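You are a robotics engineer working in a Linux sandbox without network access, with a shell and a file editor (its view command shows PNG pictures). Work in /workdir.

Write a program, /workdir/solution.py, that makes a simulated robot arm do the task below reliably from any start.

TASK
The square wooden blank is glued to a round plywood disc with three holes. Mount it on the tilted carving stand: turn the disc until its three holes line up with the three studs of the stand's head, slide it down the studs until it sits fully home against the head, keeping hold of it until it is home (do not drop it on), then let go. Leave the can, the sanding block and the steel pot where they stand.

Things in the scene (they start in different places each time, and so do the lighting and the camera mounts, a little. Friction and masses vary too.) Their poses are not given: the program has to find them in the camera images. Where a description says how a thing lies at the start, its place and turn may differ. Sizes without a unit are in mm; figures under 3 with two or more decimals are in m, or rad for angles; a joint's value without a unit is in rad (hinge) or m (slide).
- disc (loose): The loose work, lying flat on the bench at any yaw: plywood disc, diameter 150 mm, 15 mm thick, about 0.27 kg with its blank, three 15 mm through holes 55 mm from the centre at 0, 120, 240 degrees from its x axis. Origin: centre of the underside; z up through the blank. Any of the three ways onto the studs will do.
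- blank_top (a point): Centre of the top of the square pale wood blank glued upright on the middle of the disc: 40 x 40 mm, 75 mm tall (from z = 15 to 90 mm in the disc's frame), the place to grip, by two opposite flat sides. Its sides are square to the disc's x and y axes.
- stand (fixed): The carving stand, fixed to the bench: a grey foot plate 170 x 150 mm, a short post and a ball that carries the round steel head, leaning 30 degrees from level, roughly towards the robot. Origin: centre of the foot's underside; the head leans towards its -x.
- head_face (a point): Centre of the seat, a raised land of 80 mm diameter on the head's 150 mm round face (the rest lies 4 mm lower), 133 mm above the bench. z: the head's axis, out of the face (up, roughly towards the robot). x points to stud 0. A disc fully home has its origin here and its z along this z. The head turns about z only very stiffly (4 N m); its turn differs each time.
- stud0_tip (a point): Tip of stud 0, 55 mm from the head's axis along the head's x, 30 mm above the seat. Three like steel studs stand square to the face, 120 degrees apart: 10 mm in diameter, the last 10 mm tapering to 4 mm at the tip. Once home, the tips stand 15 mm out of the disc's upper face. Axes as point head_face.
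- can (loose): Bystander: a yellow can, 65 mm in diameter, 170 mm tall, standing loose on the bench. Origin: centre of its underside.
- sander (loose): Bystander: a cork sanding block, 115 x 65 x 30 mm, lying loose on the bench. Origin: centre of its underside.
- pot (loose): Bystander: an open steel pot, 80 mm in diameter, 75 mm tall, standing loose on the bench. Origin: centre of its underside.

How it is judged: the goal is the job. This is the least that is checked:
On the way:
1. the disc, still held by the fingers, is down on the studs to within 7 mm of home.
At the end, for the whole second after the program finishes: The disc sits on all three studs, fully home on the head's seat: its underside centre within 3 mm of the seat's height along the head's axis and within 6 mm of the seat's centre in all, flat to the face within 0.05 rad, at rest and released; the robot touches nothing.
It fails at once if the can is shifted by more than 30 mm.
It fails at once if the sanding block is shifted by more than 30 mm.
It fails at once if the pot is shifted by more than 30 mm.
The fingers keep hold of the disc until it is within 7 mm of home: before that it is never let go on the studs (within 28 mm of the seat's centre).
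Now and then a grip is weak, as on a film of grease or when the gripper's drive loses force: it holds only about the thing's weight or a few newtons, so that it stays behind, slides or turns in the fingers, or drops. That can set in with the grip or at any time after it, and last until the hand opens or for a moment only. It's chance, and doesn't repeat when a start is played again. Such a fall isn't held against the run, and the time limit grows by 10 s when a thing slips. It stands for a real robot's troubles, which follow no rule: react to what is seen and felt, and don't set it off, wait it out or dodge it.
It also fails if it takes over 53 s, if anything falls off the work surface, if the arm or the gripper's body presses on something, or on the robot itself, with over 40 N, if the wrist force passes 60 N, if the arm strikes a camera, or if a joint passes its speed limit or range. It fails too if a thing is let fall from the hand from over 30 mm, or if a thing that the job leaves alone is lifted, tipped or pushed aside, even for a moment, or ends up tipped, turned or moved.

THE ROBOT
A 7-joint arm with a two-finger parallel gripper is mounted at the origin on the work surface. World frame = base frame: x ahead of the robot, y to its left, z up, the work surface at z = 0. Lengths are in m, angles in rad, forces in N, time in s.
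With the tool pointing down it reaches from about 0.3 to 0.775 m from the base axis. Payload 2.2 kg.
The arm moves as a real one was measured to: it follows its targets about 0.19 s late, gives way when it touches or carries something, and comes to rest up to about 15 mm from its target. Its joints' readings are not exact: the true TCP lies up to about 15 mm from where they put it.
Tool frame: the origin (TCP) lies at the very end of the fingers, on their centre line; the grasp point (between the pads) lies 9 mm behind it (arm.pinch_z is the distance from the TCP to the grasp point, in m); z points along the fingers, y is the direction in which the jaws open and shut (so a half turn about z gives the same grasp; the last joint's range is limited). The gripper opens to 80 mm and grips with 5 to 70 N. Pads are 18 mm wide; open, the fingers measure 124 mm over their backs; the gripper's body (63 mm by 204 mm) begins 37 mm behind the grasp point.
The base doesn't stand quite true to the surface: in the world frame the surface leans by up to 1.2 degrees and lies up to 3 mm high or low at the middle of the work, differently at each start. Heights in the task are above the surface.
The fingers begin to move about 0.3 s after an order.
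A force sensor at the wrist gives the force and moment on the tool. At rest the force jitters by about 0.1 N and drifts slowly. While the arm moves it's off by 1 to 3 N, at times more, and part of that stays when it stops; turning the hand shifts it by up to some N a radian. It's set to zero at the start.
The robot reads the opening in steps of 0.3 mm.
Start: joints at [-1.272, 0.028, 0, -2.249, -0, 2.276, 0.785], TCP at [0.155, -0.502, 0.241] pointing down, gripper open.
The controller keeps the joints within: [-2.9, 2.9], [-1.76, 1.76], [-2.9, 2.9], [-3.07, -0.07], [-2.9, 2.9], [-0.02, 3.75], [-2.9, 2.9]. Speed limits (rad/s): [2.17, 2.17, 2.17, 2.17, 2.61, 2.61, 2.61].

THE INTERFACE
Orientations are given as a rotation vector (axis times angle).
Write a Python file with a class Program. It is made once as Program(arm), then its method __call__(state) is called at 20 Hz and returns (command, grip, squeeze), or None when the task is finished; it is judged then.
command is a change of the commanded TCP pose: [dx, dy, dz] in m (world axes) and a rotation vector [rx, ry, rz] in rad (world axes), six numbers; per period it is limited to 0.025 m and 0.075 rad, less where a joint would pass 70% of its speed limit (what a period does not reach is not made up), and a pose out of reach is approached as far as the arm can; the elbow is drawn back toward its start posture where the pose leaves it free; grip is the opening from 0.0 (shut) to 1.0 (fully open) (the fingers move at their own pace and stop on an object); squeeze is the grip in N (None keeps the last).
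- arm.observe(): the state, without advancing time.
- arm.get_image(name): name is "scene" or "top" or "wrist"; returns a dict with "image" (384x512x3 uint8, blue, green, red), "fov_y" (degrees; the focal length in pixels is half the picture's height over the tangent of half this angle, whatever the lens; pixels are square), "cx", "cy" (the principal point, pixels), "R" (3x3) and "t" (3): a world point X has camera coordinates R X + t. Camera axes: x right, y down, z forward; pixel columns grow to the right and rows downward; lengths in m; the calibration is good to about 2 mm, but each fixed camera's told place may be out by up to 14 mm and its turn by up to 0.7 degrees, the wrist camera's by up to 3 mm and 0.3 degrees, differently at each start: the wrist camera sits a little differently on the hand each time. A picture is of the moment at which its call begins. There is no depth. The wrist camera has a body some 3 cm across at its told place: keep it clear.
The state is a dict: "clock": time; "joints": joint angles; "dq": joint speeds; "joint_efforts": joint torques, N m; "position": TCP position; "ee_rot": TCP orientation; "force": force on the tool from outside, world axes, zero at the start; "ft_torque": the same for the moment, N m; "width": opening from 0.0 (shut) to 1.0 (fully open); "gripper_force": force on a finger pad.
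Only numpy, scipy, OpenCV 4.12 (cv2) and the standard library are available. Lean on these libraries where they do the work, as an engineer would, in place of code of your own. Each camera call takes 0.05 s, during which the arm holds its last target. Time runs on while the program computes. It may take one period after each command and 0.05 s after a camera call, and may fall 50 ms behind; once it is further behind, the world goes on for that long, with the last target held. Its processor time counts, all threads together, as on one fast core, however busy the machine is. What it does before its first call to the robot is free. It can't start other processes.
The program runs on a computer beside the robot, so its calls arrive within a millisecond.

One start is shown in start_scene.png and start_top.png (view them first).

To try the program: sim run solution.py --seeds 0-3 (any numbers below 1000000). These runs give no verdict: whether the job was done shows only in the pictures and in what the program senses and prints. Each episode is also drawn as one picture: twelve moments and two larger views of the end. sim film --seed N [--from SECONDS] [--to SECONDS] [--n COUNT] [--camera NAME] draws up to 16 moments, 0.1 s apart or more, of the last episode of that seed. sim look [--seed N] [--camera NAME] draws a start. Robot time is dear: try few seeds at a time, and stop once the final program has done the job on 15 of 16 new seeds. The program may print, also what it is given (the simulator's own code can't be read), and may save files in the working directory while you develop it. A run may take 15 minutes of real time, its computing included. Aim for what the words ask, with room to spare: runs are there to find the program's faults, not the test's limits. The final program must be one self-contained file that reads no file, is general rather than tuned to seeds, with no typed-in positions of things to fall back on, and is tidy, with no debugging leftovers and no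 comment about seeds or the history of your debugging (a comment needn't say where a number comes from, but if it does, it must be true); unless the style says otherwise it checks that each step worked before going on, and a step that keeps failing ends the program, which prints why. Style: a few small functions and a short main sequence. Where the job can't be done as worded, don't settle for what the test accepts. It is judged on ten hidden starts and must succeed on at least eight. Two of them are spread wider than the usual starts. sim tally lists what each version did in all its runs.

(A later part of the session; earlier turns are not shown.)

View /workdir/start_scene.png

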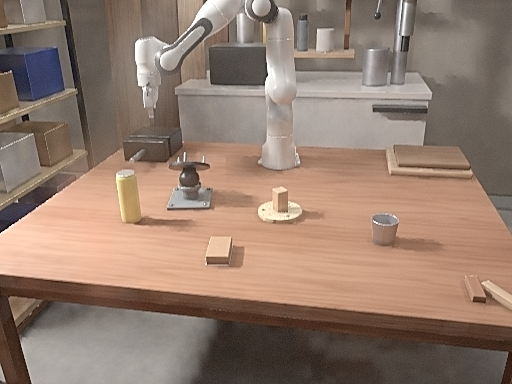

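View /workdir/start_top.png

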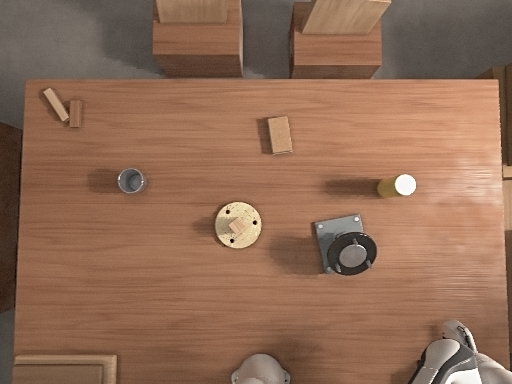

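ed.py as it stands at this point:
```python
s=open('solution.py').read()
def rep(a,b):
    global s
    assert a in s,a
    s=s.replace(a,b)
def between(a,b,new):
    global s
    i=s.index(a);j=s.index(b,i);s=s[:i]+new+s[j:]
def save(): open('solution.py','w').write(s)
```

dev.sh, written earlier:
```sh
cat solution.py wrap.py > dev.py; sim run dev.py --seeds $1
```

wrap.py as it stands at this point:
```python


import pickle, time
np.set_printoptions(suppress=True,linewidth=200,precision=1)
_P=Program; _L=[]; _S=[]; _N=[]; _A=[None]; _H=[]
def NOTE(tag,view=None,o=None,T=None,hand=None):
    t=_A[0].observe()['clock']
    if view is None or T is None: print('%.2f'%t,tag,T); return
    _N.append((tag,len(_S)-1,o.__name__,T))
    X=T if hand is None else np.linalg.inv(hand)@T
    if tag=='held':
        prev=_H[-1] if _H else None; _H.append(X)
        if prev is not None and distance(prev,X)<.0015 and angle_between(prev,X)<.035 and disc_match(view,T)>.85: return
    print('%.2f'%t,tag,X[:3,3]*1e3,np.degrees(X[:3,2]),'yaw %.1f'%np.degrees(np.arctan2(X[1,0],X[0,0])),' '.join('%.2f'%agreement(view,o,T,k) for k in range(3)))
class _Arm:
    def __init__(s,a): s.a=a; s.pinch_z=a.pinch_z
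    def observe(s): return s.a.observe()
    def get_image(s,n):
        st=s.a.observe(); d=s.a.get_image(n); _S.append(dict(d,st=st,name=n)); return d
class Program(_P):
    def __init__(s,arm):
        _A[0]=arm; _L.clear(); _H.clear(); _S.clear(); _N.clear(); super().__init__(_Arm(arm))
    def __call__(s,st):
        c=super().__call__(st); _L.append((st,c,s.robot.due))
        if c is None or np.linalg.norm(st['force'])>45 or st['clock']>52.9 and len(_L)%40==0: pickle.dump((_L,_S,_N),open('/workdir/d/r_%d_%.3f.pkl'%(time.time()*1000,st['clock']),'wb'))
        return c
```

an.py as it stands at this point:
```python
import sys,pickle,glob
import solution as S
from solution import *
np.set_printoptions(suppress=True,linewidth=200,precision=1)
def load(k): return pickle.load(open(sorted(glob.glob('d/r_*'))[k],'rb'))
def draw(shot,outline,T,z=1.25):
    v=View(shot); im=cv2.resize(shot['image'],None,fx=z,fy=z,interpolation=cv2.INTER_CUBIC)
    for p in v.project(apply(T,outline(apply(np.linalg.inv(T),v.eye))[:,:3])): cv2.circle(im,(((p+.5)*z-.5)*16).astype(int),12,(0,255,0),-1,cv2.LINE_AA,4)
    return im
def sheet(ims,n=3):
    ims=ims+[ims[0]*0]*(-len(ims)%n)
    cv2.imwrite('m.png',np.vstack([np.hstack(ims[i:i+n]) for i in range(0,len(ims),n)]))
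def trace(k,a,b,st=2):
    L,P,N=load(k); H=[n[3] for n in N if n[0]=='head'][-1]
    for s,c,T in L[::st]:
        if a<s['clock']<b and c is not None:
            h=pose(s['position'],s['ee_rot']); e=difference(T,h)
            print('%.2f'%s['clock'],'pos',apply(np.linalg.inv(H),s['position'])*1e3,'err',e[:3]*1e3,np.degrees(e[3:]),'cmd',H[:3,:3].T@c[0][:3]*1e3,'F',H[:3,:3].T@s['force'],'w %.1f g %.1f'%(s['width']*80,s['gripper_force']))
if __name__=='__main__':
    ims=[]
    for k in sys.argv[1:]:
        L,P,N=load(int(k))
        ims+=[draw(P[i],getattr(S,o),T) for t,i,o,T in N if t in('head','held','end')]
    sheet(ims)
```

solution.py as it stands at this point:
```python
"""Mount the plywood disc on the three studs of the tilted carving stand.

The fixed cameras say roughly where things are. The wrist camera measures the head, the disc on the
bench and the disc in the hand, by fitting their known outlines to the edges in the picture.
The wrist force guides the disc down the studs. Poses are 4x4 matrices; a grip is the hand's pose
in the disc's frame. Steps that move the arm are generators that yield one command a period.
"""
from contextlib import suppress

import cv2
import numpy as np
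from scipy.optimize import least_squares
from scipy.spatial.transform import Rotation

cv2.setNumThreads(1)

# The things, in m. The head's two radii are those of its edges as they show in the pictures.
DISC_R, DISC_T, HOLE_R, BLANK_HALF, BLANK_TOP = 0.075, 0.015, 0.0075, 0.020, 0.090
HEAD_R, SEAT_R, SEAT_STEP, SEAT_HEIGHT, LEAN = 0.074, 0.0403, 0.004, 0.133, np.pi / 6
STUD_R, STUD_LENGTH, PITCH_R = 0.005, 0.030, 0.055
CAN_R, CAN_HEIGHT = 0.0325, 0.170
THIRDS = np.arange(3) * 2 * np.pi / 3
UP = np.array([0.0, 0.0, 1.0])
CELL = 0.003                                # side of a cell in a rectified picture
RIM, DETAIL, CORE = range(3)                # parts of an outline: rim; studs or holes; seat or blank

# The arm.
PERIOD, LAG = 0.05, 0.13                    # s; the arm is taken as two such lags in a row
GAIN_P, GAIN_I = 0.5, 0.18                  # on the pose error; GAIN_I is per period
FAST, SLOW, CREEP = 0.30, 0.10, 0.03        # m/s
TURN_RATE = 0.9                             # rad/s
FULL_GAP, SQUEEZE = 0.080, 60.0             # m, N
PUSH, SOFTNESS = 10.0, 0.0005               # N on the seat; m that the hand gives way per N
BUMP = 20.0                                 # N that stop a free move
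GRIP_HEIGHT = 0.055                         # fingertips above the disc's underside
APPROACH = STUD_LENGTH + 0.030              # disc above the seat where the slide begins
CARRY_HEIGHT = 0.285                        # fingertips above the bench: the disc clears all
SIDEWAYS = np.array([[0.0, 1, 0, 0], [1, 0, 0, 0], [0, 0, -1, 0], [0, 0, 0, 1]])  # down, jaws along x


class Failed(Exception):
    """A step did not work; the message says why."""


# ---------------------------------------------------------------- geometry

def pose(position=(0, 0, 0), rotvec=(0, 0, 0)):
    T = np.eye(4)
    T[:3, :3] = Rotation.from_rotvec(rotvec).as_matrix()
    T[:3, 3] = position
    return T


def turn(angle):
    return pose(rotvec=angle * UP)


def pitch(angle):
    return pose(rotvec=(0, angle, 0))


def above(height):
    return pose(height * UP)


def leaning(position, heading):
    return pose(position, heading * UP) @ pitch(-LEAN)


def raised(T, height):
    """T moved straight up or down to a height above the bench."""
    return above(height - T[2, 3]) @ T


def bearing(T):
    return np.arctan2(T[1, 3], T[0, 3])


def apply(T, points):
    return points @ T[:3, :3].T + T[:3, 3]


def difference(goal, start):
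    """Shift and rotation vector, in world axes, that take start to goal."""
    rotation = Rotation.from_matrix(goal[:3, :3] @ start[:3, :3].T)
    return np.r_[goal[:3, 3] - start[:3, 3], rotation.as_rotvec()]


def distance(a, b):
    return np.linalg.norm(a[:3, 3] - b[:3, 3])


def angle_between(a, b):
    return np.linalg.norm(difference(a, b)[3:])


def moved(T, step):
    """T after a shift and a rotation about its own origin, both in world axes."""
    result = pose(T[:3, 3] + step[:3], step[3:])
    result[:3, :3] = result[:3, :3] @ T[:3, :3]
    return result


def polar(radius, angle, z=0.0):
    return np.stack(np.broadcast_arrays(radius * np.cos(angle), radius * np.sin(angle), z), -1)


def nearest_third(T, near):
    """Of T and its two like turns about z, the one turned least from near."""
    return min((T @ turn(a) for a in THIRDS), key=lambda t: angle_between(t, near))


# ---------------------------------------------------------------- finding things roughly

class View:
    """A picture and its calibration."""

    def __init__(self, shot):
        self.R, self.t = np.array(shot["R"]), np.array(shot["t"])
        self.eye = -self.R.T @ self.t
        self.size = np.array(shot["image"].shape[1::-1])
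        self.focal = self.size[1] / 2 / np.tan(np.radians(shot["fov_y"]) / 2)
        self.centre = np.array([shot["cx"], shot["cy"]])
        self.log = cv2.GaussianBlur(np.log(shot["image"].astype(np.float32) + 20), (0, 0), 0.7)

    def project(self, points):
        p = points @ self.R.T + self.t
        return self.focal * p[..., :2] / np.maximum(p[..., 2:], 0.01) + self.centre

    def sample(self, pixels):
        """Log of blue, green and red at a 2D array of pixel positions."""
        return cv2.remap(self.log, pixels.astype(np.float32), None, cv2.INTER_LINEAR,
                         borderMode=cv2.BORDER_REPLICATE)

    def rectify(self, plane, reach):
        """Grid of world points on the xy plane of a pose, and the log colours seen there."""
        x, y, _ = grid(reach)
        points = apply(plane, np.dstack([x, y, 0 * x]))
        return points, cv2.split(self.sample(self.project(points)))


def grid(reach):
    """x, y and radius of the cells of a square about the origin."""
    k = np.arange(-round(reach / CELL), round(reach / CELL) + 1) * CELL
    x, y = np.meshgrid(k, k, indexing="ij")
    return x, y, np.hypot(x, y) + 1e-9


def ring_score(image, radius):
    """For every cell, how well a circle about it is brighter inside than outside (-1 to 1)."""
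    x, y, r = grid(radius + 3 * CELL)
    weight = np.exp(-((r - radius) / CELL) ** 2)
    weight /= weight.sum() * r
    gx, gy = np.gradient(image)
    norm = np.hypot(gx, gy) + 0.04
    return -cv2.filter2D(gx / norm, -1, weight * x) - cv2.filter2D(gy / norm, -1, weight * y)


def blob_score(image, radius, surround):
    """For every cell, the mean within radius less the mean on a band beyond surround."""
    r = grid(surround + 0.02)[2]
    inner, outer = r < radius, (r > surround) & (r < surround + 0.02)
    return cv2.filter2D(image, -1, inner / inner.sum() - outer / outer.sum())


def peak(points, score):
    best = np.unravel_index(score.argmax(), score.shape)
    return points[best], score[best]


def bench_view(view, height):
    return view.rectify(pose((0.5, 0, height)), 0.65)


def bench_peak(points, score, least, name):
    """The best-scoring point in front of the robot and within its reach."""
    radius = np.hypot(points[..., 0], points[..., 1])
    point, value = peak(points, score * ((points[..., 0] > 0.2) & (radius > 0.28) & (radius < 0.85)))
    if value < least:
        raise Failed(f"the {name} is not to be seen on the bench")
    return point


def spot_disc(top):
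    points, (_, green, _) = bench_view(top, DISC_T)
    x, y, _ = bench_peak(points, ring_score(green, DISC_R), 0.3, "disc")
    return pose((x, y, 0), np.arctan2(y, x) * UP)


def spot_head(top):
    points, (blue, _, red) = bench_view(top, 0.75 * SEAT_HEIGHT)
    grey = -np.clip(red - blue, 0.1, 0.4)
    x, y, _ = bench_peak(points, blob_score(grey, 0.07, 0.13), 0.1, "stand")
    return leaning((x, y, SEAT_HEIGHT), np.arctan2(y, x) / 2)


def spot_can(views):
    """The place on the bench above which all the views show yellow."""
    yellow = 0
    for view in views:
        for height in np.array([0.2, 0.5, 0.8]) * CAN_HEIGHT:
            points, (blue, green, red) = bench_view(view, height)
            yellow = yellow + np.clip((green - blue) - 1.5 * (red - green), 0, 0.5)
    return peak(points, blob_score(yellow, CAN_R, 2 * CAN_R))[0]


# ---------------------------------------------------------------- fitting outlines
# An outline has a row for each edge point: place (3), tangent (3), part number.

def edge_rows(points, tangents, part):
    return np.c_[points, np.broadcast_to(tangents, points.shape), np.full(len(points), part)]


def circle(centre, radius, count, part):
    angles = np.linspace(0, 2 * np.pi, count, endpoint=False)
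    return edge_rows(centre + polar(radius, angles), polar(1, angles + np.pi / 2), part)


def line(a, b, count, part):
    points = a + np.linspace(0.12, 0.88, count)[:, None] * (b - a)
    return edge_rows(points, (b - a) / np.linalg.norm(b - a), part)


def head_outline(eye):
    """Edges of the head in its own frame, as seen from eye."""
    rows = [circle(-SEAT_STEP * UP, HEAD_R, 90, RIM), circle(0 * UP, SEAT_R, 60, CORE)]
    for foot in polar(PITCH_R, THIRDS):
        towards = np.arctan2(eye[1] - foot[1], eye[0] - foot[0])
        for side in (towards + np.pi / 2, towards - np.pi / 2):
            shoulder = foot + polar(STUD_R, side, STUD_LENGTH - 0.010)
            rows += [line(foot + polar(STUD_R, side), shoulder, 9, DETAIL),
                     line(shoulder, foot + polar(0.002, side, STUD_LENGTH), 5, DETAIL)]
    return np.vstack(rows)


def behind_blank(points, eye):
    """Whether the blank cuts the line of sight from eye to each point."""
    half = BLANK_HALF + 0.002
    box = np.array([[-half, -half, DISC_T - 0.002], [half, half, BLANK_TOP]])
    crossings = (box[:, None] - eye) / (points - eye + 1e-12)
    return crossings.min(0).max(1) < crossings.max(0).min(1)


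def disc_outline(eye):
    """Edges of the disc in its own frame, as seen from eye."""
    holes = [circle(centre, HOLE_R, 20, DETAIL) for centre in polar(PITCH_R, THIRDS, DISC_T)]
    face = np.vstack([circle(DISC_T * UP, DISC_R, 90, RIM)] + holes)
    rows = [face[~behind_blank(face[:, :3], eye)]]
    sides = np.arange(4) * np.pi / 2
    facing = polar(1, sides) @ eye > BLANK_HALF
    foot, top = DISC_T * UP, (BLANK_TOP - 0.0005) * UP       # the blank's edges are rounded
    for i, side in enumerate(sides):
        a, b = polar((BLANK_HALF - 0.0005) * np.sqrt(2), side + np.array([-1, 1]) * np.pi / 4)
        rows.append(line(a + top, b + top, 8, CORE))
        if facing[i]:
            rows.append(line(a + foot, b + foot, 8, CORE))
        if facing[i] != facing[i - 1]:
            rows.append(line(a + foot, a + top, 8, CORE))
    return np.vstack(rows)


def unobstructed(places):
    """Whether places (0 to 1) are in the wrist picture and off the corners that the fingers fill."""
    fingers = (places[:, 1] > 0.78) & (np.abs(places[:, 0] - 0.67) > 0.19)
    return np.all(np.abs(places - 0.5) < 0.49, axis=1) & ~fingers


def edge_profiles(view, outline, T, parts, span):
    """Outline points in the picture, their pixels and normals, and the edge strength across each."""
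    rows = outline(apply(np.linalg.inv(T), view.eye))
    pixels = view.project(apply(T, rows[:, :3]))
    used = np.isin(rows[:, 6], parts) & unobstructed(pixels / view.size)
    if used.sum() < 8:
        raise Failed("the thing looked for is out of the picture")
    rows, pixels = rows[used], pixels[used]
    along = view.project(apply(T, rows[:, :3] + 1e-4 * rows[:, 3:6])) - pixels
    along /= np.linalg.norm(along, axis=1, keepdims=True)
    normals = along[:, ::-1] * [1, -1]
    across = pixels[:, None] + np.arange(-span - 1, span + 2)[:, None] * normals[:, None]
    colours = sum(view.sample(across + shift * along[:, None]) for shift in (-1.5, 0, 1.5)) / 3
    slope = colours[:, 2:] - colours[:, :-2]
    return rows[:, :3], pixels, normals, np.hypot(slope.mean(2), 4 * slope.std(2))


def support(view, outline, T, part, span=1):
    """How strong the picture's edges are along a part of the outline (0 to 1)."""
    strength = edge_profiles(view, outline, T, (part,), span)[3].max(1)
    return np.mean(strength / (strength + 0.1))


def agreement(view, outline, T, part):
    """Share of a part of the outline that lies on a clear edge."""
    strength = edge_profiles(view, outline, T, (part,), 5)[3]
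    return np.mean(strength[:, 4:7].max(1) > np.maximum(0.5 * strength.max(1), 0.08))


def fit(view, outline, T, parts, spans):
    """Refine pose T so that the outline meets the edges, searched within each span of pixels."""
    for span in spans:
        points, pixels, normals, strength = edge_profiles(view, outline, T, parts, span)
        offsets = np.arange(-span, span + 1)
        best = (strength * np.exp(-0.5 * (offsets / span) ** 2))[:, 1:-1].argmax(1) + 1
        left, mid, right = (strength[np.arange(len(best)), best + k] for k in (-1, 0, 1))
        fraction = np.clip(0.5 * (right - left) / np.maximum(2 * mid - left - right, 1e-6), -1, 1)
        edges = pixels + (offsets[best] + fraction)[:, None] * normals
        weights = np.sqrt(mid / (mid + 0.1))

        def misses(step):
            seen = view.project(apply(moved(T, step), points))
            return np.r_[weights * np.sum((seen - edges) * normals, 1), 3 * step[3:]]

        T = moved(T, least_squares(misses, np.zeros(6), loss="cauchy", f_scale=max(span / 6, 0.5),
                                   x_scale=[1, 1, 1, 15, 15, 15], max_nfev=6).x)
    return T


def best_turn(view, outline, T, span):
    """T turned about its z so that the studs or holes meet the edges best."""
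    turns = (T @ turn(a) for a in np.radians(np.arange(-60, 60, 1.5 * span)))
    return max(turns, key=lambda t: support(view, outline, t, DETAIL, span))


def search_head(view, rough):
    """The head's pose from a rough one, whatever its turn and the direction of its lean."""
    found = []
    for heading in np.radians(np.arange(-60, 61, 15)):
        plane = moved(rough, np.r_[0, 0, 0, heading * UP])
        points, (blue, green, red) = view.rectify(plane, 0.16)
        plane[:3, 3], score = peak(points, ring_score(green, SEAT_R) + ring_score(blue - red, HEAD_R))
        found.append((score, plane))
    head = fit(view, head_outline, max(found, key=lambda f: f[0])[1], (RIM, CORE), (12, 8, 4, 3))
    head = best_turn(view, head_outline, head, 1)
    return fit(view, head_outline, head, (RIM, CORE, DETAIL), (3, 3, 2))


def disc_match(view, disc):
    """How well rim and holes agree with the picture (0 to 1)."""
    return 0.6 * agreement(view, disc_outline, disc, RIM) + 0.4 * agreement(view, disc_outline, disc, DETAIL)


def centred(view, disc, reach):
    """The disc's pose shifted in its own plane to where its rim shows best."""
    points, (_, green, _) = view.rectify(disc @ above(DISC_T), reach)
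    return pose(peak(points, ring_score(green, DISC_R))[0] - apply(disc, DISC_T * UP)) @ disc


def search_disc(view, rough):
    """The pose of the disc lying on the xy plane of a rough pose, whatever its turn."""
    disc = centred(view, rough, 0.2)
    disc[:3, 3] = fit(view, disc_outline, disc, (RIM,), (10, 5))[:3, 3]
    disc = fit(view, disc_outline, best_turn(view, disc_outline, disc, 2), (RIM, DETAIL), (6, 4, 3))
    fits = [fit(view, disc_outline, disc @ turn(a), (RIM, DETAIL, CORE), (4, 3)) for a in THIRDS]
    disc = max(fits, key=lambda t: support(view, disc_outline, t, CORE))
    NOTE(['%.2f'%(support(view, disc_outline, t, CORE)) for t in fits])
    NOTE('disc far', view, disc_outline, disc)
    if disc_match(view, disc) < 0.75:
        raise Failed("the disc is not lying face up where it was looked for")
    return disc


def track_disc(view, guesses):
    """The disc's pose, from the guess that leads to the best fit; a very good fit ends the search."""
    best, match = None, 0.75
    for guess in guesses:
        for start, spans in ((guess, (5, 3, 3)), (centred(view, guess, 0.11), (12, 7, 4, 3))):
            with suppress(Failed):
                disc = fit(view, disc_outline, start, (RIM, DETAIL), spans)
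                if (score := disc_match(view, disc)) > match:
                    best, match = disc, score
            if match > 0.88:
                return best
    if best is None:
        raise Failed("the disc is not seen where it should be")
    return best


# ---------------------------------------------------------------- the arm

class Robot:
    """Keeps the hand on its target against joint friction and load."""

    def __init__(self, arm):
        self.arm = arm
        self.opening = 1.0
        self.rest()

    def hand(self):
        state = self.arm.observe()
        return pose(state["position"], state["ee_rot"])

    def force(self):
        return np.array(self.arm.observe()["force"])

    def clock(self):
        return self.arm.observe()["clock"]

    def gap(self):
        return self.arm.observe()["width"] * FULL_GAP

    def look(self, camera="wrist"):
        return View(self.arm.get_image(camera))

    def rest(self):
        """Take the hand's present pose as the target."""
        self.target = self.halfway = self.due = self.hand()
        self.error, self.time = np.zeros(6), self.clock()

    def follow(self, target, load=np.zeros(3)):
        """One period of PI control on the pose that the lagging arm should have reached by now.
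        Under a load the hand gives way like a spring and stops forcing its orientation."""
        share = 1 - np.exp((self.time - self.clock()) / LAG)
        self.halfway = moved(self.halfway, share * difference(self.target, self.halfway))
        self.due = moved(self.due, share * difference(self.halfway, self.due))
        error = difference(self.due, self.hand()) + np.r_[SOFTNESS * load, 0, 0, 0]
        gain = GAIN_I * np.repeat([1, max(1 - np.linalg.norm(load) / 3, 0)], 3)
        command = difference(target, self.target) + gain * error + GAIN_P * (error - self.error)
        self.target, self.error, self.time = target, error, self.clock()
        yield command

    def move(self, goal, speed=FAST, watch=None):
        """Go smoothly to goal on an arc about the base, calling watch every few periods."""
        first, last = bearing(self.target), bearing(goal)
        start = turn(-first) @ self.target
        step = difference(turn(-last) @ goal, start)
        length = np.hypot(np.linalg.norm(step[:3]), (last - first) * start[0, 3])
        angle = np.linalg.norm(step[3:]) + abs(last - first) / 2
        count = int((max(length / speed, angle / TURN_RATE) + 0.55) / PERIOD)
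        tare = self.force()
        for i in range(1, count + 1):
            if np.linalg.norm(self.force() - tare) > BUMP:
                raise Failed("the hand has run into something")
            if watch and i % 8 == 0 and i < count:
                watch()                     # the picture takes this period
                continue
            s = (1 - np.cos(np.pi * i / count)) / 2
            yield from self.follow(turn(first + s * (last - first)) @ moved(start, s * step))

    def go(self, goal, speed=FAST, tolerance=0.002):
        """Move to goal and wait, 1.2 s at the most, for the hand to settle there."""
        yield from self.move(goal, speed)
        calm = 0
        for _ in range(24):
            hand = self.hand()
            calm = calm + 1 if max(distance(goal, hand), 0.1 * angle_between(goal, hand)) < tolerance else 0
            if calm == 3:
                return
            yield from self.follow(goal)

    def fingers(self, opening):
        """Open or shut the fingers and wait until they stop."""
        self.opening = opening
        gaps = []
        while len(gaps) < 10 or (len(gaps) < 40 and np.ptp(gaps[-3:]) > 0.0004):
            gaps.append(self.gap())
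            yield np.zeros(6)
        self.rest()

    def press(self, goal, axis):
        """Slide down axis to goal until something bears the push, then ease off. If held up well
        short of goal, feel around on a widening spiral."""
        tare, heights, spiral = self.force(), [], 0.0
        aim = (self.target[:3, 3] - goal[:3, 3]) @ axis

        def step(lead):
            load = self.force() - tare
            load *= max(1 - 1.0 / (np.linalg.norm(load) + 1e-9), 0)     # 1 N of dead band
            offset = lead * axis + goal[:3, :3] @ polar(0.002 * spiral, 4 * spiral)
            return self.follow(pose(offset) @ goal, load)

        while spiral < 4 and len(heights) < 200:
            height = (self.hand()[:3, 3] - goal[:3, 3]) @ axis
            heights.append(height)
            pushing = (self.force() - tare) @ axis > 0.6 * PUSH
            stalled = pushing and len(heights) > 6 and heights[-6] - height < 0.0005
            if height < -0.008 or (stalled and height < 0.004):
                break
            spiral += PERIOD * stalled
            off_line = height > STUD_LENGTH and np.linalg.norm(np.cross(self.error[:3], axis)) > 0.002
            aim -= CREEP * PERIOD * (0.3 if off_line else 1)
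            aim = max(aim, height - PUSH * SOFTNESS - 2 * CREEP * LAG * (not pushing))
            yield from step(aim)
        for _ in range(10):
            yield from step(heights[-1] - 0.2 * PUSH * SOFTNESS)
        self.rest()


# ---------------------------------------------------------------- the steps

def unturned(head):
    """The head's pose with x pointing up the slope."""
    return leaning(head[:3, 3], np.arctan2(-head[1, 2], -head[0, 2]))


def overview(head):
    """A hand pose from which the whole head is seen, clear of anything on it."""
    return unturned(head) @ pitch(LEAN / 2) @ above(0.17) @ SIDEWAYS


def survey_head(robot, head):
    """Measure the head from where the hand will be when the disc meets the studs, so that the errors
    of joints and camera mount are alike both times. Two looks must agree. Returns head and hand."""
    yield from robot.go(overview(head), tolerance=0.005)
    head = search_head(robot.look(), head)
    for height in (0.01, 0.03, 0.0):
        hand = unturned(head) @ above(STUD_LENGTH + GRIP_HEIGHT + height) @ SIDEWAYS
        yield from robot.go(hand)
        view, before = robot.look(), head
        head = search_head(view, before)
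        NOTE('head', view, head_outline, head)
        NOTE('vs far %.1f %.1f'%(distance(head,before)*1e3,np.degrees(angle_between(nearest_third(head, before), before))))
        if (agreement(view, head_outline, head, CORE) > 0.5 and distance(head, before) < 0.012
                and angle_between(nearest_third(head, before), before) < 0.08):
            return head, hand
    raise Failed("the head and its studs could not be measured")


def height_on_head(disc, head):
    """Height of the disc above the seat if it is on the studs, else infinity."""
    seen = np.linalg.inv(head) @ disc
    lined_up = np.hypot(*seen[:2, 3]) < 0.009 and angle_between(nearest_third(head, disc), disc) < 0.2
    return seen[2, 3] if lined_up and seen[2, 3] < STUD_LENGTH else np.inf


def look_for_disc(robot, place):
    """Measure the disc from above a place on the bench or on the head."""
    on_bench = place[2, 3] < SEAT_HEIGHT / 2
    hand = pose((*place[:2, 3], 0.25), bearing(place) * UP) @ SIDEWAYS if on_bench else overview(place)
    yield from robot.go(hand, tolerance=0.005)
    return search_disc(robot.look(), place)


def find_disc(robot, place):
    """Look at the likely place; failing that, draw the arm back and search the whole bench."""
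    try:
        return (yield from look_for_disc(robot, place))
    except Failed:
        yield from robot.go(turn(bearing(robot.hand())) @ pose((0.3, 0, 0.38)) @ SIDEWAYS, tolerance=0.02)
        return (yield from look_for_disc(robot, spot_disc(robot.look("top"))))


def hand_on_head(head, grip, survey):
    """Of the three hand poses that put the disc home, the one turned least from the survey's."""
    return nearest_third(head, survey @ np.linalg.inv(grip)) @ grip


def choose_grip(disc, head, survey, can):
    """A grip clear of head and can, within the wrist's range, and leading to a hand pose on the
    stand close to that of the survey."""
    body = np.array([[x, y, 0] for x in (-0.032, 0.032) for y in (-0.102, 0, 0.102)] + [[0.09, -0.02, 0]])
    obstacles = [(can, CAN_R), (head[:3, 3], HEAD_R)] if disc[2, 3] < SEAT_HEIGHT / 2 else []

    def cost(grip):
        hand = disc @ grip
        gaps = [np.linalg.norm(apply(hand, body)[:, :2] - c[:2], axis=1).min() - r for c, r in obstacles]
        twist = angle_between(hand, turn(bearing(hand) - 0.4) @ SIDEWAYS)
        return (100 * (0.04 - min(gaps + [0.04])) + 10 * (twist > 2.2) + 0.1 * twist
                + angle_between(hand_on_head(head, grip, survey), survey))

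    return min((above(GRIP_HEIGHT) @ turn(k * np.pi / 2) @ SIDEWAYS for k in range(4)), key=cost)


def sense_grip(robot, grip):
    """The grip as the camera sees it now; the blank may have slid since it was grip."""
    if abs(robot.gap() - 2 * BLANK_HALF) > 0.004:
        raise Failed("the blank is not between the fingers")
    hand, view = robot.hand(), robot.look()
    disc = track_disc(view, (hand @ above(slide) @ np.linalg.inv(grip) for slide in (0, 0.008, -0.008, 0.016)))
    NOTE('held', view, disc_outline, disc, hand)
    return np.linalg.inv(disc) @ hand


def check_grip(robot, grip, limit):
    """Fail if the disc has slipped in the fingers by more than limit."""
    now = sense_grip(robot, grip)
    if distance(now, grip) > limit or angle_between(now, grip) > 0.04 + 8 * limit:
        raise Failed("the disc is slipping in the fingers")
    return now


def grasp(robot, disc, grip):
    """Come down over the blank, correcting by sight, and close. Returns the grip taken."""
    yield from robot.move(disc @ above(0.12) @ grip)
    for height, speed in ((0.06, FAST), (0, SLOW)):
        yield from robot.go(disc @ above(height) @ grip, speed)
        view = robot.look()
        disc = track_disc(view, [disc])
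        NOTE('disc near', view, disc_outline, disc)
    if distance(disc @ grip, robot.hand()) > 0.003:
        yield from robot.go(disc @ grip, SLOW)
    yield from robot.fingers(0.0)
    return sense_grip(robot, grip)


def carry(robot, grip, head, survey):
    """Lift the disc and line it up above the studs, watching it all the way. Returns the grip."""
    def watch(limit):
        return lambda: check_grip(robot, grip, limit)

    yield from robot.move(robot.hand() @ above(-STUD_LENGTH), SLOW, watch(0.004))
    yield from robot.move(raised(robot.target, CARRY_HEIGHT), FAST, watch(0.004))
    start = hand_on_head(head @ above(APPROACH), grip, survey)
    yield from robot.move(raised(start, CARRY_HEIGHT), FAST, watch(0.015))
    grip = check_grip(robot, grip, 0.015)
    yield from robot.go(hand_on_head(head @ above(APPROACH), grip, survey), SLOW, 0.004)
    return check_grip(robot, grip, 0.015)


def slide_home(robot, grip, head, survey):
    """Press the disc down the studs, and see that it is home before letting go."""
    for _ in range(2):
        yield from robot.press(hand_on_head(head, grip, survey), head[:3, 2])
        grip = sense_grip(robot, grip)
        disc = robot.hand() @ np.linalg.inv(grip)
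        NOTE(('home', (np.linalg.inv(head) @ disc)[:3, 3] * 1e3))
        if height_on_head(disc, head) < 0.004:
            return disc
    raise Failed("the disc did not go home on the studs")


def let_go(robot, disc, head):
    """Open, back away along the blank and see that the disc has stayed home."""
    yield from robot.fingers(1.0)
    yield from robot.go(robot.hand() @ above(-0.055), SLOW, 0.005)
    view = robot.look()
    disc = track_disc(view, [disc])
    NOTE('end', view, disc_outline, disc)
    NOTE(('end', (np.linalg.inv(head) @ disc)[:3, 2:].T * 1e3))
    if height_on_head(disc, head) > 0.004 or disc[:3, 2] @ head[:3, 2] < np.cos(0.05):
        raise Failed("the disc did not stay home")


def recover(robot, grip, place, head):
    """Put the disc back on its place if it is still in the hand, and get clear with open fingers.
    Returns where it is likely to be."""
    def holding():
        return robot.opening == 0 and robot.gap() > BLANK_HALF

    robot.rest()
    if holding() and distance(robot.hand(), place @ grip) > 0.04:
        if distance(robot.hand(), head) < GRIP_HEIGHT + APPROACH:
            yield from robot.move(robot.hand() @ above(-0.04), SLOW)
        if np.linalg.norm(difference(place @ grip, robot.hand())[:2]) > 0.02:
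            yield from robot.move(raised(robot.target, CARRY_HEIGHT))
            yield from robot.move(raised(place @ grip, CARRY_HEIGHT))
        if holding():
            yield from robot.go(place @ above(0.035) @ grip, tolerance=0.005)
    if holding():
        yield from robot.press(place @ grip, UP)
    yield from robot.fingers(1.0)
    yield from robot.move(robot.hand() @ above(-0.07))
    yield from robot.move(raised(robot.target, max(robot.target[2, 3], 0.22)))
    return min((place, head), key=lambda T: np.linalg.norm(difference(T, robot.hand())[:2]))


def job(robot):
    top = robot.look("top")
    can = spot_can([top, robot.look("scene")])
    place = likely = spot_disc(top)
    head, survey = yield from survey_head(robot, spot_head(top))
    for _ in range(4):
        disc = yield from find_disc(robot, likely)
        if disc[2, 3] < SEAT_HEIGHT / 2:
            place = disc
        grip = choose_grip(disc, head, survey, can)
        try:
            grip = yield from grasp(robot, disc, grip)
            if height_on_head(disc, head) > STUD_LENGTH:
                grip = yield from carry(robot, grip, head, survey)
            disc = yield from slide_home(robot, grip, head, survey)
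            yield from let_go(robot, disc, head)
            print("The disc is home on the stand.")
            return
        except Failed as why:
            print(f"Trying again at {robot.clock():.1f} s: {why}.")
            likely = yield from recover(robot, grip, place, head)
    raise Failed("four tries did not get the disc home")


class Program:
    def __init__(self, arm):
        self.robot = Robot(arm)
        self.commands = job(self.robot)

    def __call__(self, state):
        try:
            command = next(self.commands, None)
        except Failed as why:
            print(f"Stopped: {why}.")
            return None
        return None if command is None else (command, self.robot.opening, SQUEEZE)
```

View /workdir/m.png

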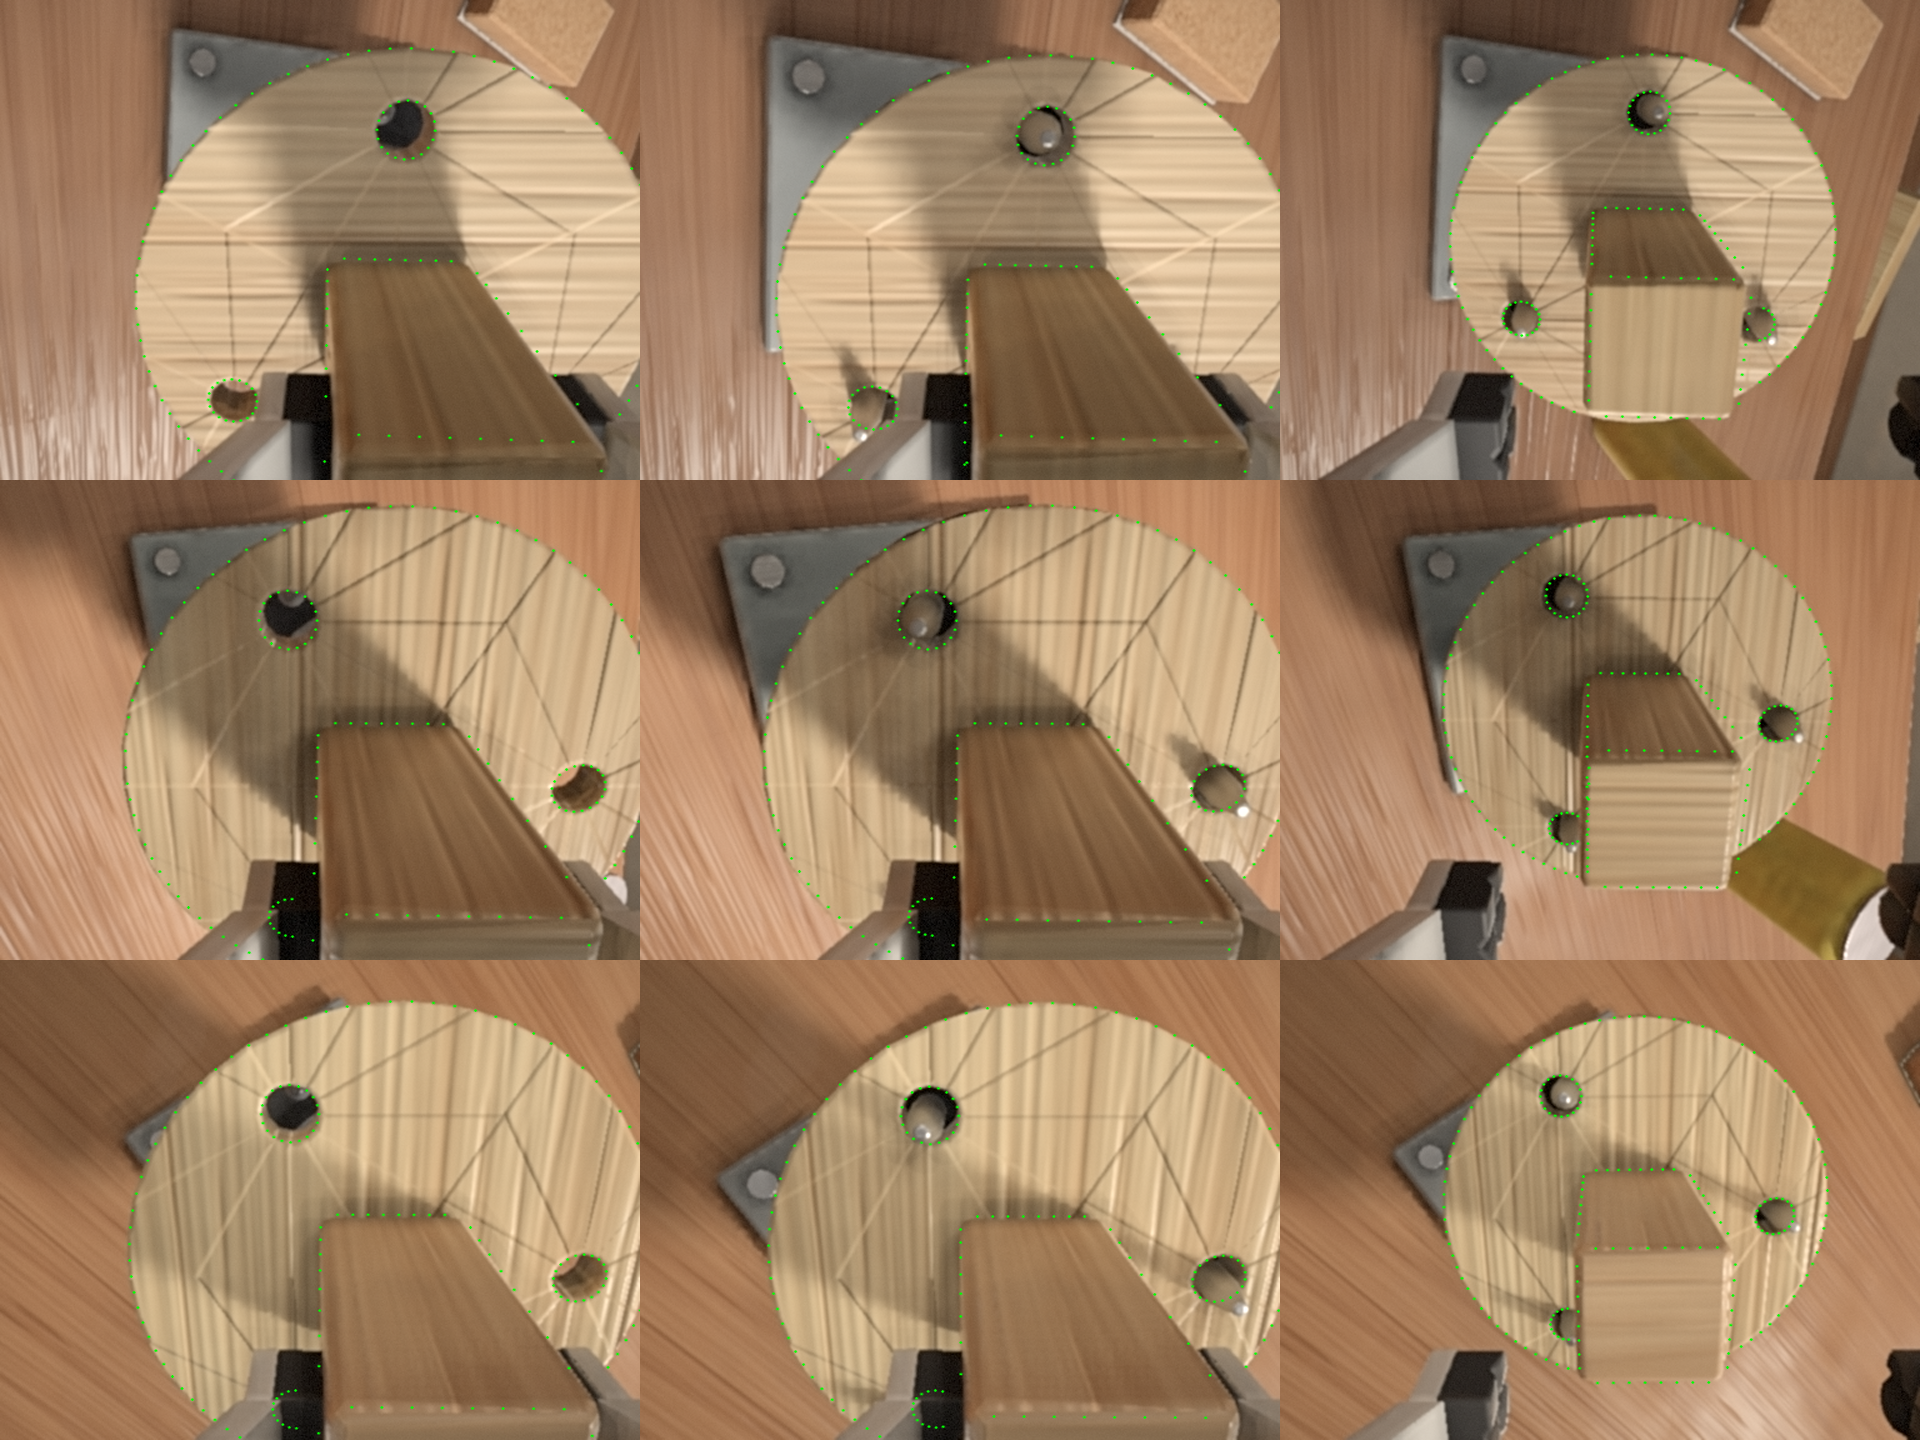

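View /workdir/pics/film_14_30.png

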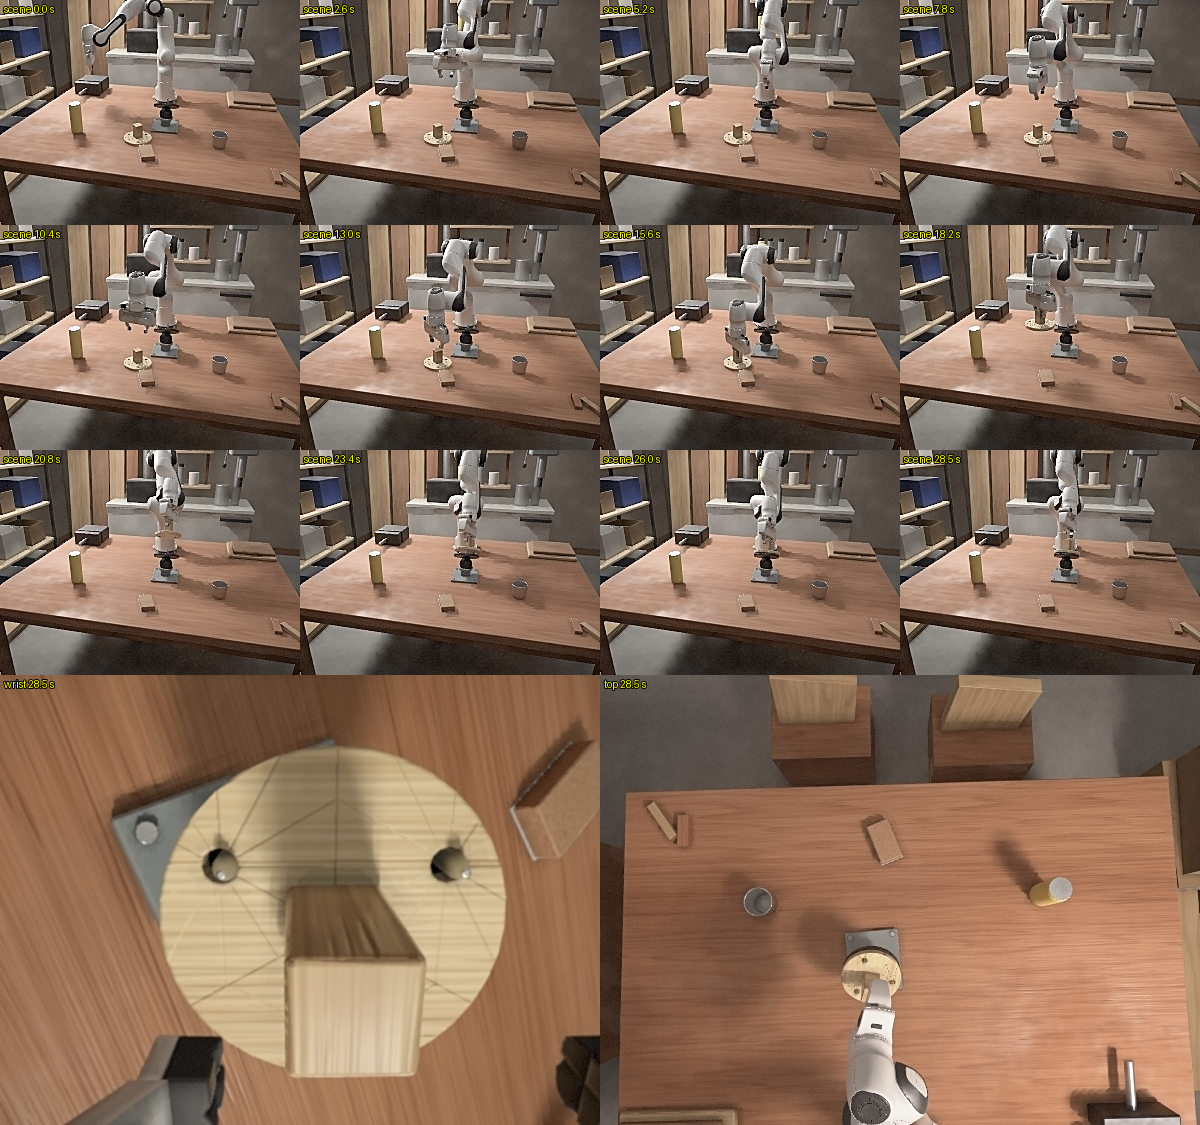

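```bash
cd /workdir; python3 - <<'E'
from ed import *
between('    def press(','# ---------------------------------------------------------------- the steps','''    def press(self, goal, axis):
        """Slide down axis to goal until something bears the push, then ease off. If held up well
        short of goal, feel around on a widening spiral."""
        tare, load, heights, spiral = self.force(), np.zeros(3), [], 0.0
        aim = (self.target[:3, 3] - goal[:3, 3]) @ axis
        while spiral < 4 and len(heights) < 240:
            load += 0.4 * (np.clip(self.force() - tare, -1.5 * PUSH, 1.5 * PUSH) - load)
            height = (self.hand()[:3, 3] - goal[:3, 3]) @ axis
            heights.append(height)
            stalled = load @ axis > 0.6 * PUSH and len(heights) > 6 and heights[-6] - height < 0.0005
            if height < -0.006 or (stalled and height < 0.004):
                break
            spiral += PERIOD * stalled
            off_line = height > STUD_LENGTH and np.linalg.norm(np.cross(self.error[:3], axis)) > 0.002
            touch_due = aim < 0.005 or abs(aim - STUD_LENGTH) < 0.004
            aim -= CREEP * PERIOD * (0.35 if off_line or touch_due else 1)
            aim = max(aim, height - PUSH * SOFTNESS - 2 * CREEP * LAG * (load @ axis < 0.3 * PUSH))
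            aside = goal[:3, :3] @ polar(0.002 * spiral, 4 * spiral)
            yield from self.follow(pose(aim * axis + aside) @ goal, load)
        here = self.hand()
        for _ in range(8):
            yield from self.follow(here, load / 2)
        self.rest()


''')
rep('''    if distance(now, grip) > limit or angle_between(now, grip) > 0.04 + 8 * limit:
''','''    if distance(np.linalg.inv(now), np.linalg.inv(grip)) > limit:
''')
rep('watch(0.004)','watch(0.005)')
save()
s=open('wrap.py').read()
s=s.replace("'/workdir/d/r_%d_%.3f.pkl'%(time.time()*1000,st['clock'])","'/workdir/d/r_%d_%.3f.pkl'%(time.time()*1000,st['clock'])").replace("        return c\n","        if c is None: print('log %.3f'%st['clock'],'min grip force while shut %.1f'%min([x['gripper_force'] for (x,k,_),(y,k2,_) in zip(_L[20:-1],_L) if k[1]==0 and k2[1]==0]+[99]))\n        return c\n")
s=s.replace("    if view is None or T is None: print","    if tag in('disc near',) and disc_match(view,T)>.9: return\n    if view is None or T is None: print")
open('wrap.py','w').write(s)
s=open('an.py').read()
s=s.replace("def load(k): return pickle.load(open(sorted(glob.glob('d/r_*'))[k],'rb'))","def load(k): return pickle.load(open(sorted(glob.glob('d/r_*%s.pkl'%k))[-1] if isinstance(k,str) else sorted(glob.glob('d/r_*'))[k],'rb'))")
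open('an.py','w').write(s)
E
sh dev.sh 100-107
```

```text
seed 100: ran (27.13 s, 0.28 s of it while the program computed)
  peaks (forces smoothed over 0.04 s; joint_speed as a share of its limit): {'wrist_N': 5.15, 'joint_speed': 0.63}
  printed:
    6.08 head [573.   72.4 137. ] [-27.1   8.7  49.7] yaw -58.9 0.98 0.68 1.00
    6.08 vs far 5.9 0.7 None
    8.43 ['0.52', '0.29', '0.29'] None
    8.43 disc far [ 552.2 -216.     5.9] [ 0.5  1.5 57.3] yaw 12.2 1.00 1.00 0.70
    14.63 held [ 1.  -0.5 55. ] [  0.8   0.3 -57.3] yaw -0.0 1.00 1.00 0.58
    23.58 ('home', array([-0. ,  0.3,  0. ])) None
    25.83 end [570.9  73.2 135.6] [-27.3   7.8  49.8] yaw 66.8 0.97 0.92 0.22
    25.83 ('end', array([[ 11.6, -11.7, 999.9],
           [ -2.2,  -1.5,  -0.2]])) None
    The disc is home on the stand.
    log 25.783 min grip force while shut 60.0
seed 101: ran (27.32 s, 0.27 s of it while the program computed)
  peaks (forces smoothed over 0.04 s; joint_speed as a share of its limit): {'wrist_N': 5.55, 'joint_speed': 0.53}
  printed:
    5.77 head [ 549.2 -208.1  136.7] [-29.9  -0.6  48.9] yaw -32.2 0.99 0.93 1.00
    5.77 vs far 5.4 0.8 None
    8.22 ['0.28', '0.55', '0.29'] None
    8.22 disc far [626.4 119.    4.5] [-1.7  1.3 57.3] yaw 120.1 1.00 1.00 0.86
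    14.32 held [ 0.7 -0.  54.8] [ -0.3   0.3 -57.3] yaw -0.2 1.00 1.00 0.66
    23.77 ('home', array([0.7, 0.2, 0.3])) None
    26.02 end [ 547.8 -208.4  135.9] [-29.4  -0.3  49.2] yaw 91.7 0.91 0.91 0.56
    26.02 ('end', array([[  7.9,  10.4, 999.9],
           [ -1.3,  -1. ,   0. ]])) None
    The disc is home on the stand.
    log 25.967 min grip force while shut 60.0
seed 102: ran (28.16 s, 0.26 s of it while the program computed)
  peaks (forces smoothed over 0.04 s; joint_speed as a share of its limit): {'wrist_N': 5.75, 'joint_speed': 0.48}
  printed:
    6.41 head [472.9 180.3 134.2] [-29.    3.   49.3] yaw -42.3 0.99 0.82 1.00
    6.41 vs far 6.7 1.0 None
    9.16 ['0.66', '0.38', '0.41'] None
    9.16 disc far [ 451.5 -296.    -1.2] [ 0.4  0.5 57.3] yaw 19.0 1.00 0.96 0.94
    15.11 held [ 1.7 -1.1 55. ] [  0.6   0.5 -57.3] yaw -0.4 1.00 1.00 0.72
    24.61 ('home', array([-0. ,  0.6,  0.4])) None
    26.86 end [471.5 180.9 133.9] [-29.4   2.9  49.1] yaw 82.2 0.97 0.94 0.78
    26.86 ('end', array([[  -5.1,   -5.6, 1000. ],
           [  -1.5,   -0.3,    0.5]])) None
    The disc is home on the stand.
    log 26.808 min grip force while shut 59.9
seed 103: ran (31.82 s, 0.27 s of it while the program computed)
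  peaks (forces smoothed over 0.04 s; joint_speed as a share of its limit): {'wrist_N': 6.64, 'joint_speed': 0.49}
  printed:
    6.27 head [ 419.8 -214.5  131.8] [-27.9  -6.4  49.6] yaw 6.9 0.99 0.76 1.00
    6.27 vs far 4.8 2.3 None
    8.87 ['0.27', '0.30', '0.46'] None
    8.87 disc far [443.5  17.2   1.5] [-1.3  1.3 57.3] yaw -124.4 1.00 0.98 0.42
    16.67 held [-2.1  1.2 54.8] [  0.    0.3 -57.3] yaw 90.1 1.00 0.90 0.56
    28.22 ('home', array([ 2. , -1.7, -0.4])) None
    30.52 end [ 418.  -216.   130.7] [-28.1  -6.4  49.5] yaw 7.0 1.00 0.92 0.47
    30.52 ('end', array([[  -2.9,    1.3, 1000. ],
           [  -2.3,   -1.3,    0.1]])) None
    The disc is home on the stand.
    log 30.467 min grip force while shut 60.0
seed 104: ran (29.41 s, 0.31 s of it while the program computed)
  peaks (forces smoothed over 0.04 s; joint_speed as a share of its limit): {'wrist_N': 5.83, 'joint_speed': 0.52}
  printed:
    6.53 head [622.8 268.4 141.3] [-28.4   6.6  49.3] yaw 28.8 0.98 0.81 1.00
    6.53 vs far 6.0 0.7 None
    9.53 ['0.38', '0.53', '0.34'] None
    9.53 disc far [ 429.8 -182.2    5.6] [ 0.2 -0.3 57.3] yaw 42.0 1.00 1.00 0.70
    16.23 held [-1.8 -1.1 55.2] [  0.2   0.1 -57.3] yaw -90.0 1.00 0.95 0.50
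    25.86 ('home', array([0.7, 0.7, 1.1])) None
    28.11 end [620.8 269.9 140.1] [-28.4   7.4  49.2] yaw 141.5 0.97 0.97 0.48
    28.11 ('end', array([[  6.2,  11.6, 999.9],
           [ -1.4,   2.4,   0.2]])) None
    The disc is home on the stand.
    log 28.058 min grip force while shut 60.0
seed 105: ran (29.74 s, 0.29 s of it while the program computed)
  peaks (forces smoothed over 0.04 s; joint_speed as a share of its limit): {'wrist_N': 4.94, 'joint_speed': 0.5}
  printed:
    6.29 head [557.8 170.8 141.1] [-28.7  -0.   49.6] yaw -27.8 1.00 0.86 1.00
    6.29 vs far 6.5 1.0 None
    8.89 ['0.67', '0.40', '0.42'] None
    8.89 disc far [ 562.3 -264.2   10.6] [ 0.7  2.  57.3] yaw -30.5 1.00 1.00 0.98
    15.94 held [-0.6  2.7 59.9] [ -3.7   3.  -57.1] yaw 0.1 0.80 0.83 0.34
    16.34 held [-1.6  3.6 55.7] [ -0.   -0.8 -57.3] yaw -0.0 1.00 1.00 0.75
    19.89 held [-1.2  3.5 57.2] [ -1.8  -0.9 -57.3] yaw 0.1 0.93 0.91 0.85
    20.29 held [-1.8  3.6 55.6] [ -0.1  -2.6 -57.2] yaw 0.6 0.97 0.87 0.77
    20.54 held [-0.5  2.9 58.4] [ -3.8   1.6 -57.1] yaw -0.2 0.86 0.91 0.59
    21.69 held [-2.   3.6 55.2] [  1.1  -3.3 -57.2] yaw 0.8 0.95 0.78 0.73
    26.19 ('home', array([1. , 0.7, 2.6])) None
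    28.44 end [556.6 170.1 140.8] [-28.6   0.2  49.6] yaw 94.7 1.00 0.96 0.68
    28.44 ('end', array([[   0.6,    3.9, 1000. ],
           [  -0.8,   -1.1,    0.3]])) None
    The disc is home on the stand.
    log 28.392 min grip force while shut 59.8
seed 106: ran (29.42 s, 0.38 s of it while the program computed)
  peaks (forces smoothed over 0.04 s; joint_speed as a share of its limit): {'wrist_N': 4.31, 'joint_speed': 0.56}
  printed:
    5.67 head [ 462.8 -258.   131.6] [-29.1   1.1  49.4] yaw -58.7 0.99 0.54 1.00
    5.67 vs far 5.2 0.4 None
    8.22 ['0.51', '0.30', '0.26'] None
    8.22 disc far [632.4  84.6   8. ] [-0.9  0.4 57.3] yaw 25.9 1.00 0.98 0.61
    14.78 held [-0.2  0.4 55.2] [  0.3   0.2 -57.3] yaw 0.1 1.00 1.00 0.80
    18.38 held [-4.6  0.8 55.8] [  4.1   1.2 -57.1] yaw -0.9 0.98 0.80 0.62
    18.77 held [-10.2   0.3  57.2] [  7.   -0.  -56.9] yaw -0.0 1.00 1.00 0.69
    25.88 held [-11.5  -0.3  48.8] [  7.7   0.  -56.8] yaw 0.4 1.00 0.95 0.55
    25.88 ('home', array([ 1.4, -0.9,  1.3])) None
    28.12 end [ 458.  -258.3  131.9] [-29.7  -0.9  49. ] yaw 69.5 1.00 0.96 0.50
    28.12 ('end', array([[ 20.9, -31. , 999.3],
           [ -2. ,  -3.4,   2.6]])) None
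    The disc is home on the stand.
    log 28.075 min grip force while shut 34.0
seed 107: ran (27.67 s, 0.27 s of it while the program computed)
  peaks (forces smoothed over 0.04 s; joint_speed as a share of its limit): {'wrist_N': 4.52, 'joint_speed': 0.47}
  printed:
    5.72 head [543.4  63.7 136.7] [-27.8  -5.   49.8] yaw 52.9 0.99 0.87 1.00
    5.72 vs far 7.4 0.9 None
    8.27 ['0.30', '0.54', '0.33'] None
    8.27 disc far [ 608.4 -340.6    7.1] [ 1.   2.  57.3] yaw 98.3 1.00 0.88 0.64
    14.17 held [ 1.7  0.7 55.3] [  0.2   0.3 -57.3] yaw -0.2 1.00 0.96 0.77
    15.37 held [ 1.5  0.6 58.2] [ -0.1   0.6 -57.3] yaw -0.2 1.00 0.89 0.76
    17.32 held [ 1.   1.2 59.6] [  1.2   0.7 -57.3] yaw -0.6 1.00 1.00 0.47
    24.12 ('home', array([ 0.7, -0.7,  0.4])) None
    26.37 end [541.7  62.4 135.3] [-28.1  -4.   49.8] yaw 52.6 0.94 0.98 0.75
    26.37 ('end', array([[ 10.5,  16.4, 999.8],
           [ -2.4,   0.7,  -0.3]])) None
    The disc is home on the stand.
    log 26.317 min grip force while shut 23.9
seed 100 drawn, picture: /workdir/pics/film_22_100.png
seed 101 drawn, picture: /workdir/pics/film_22_101.png
seed 102 drawn, picture: /workdir/pics/film_22_102.png
seed 103 drawn, picture: /workdir/pics/film_22_103.png
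seed 104 drawn, picture: /workdir/pics/film_22_104.png
seed 105 drawn, picture: /workdir/pics/film_22_105.png
seed 106 drawn, picture: /workdir/pics/film_22_106.png
seed 107 drawn, picture: /workdir/pics/film_22_107.png
8 run
```

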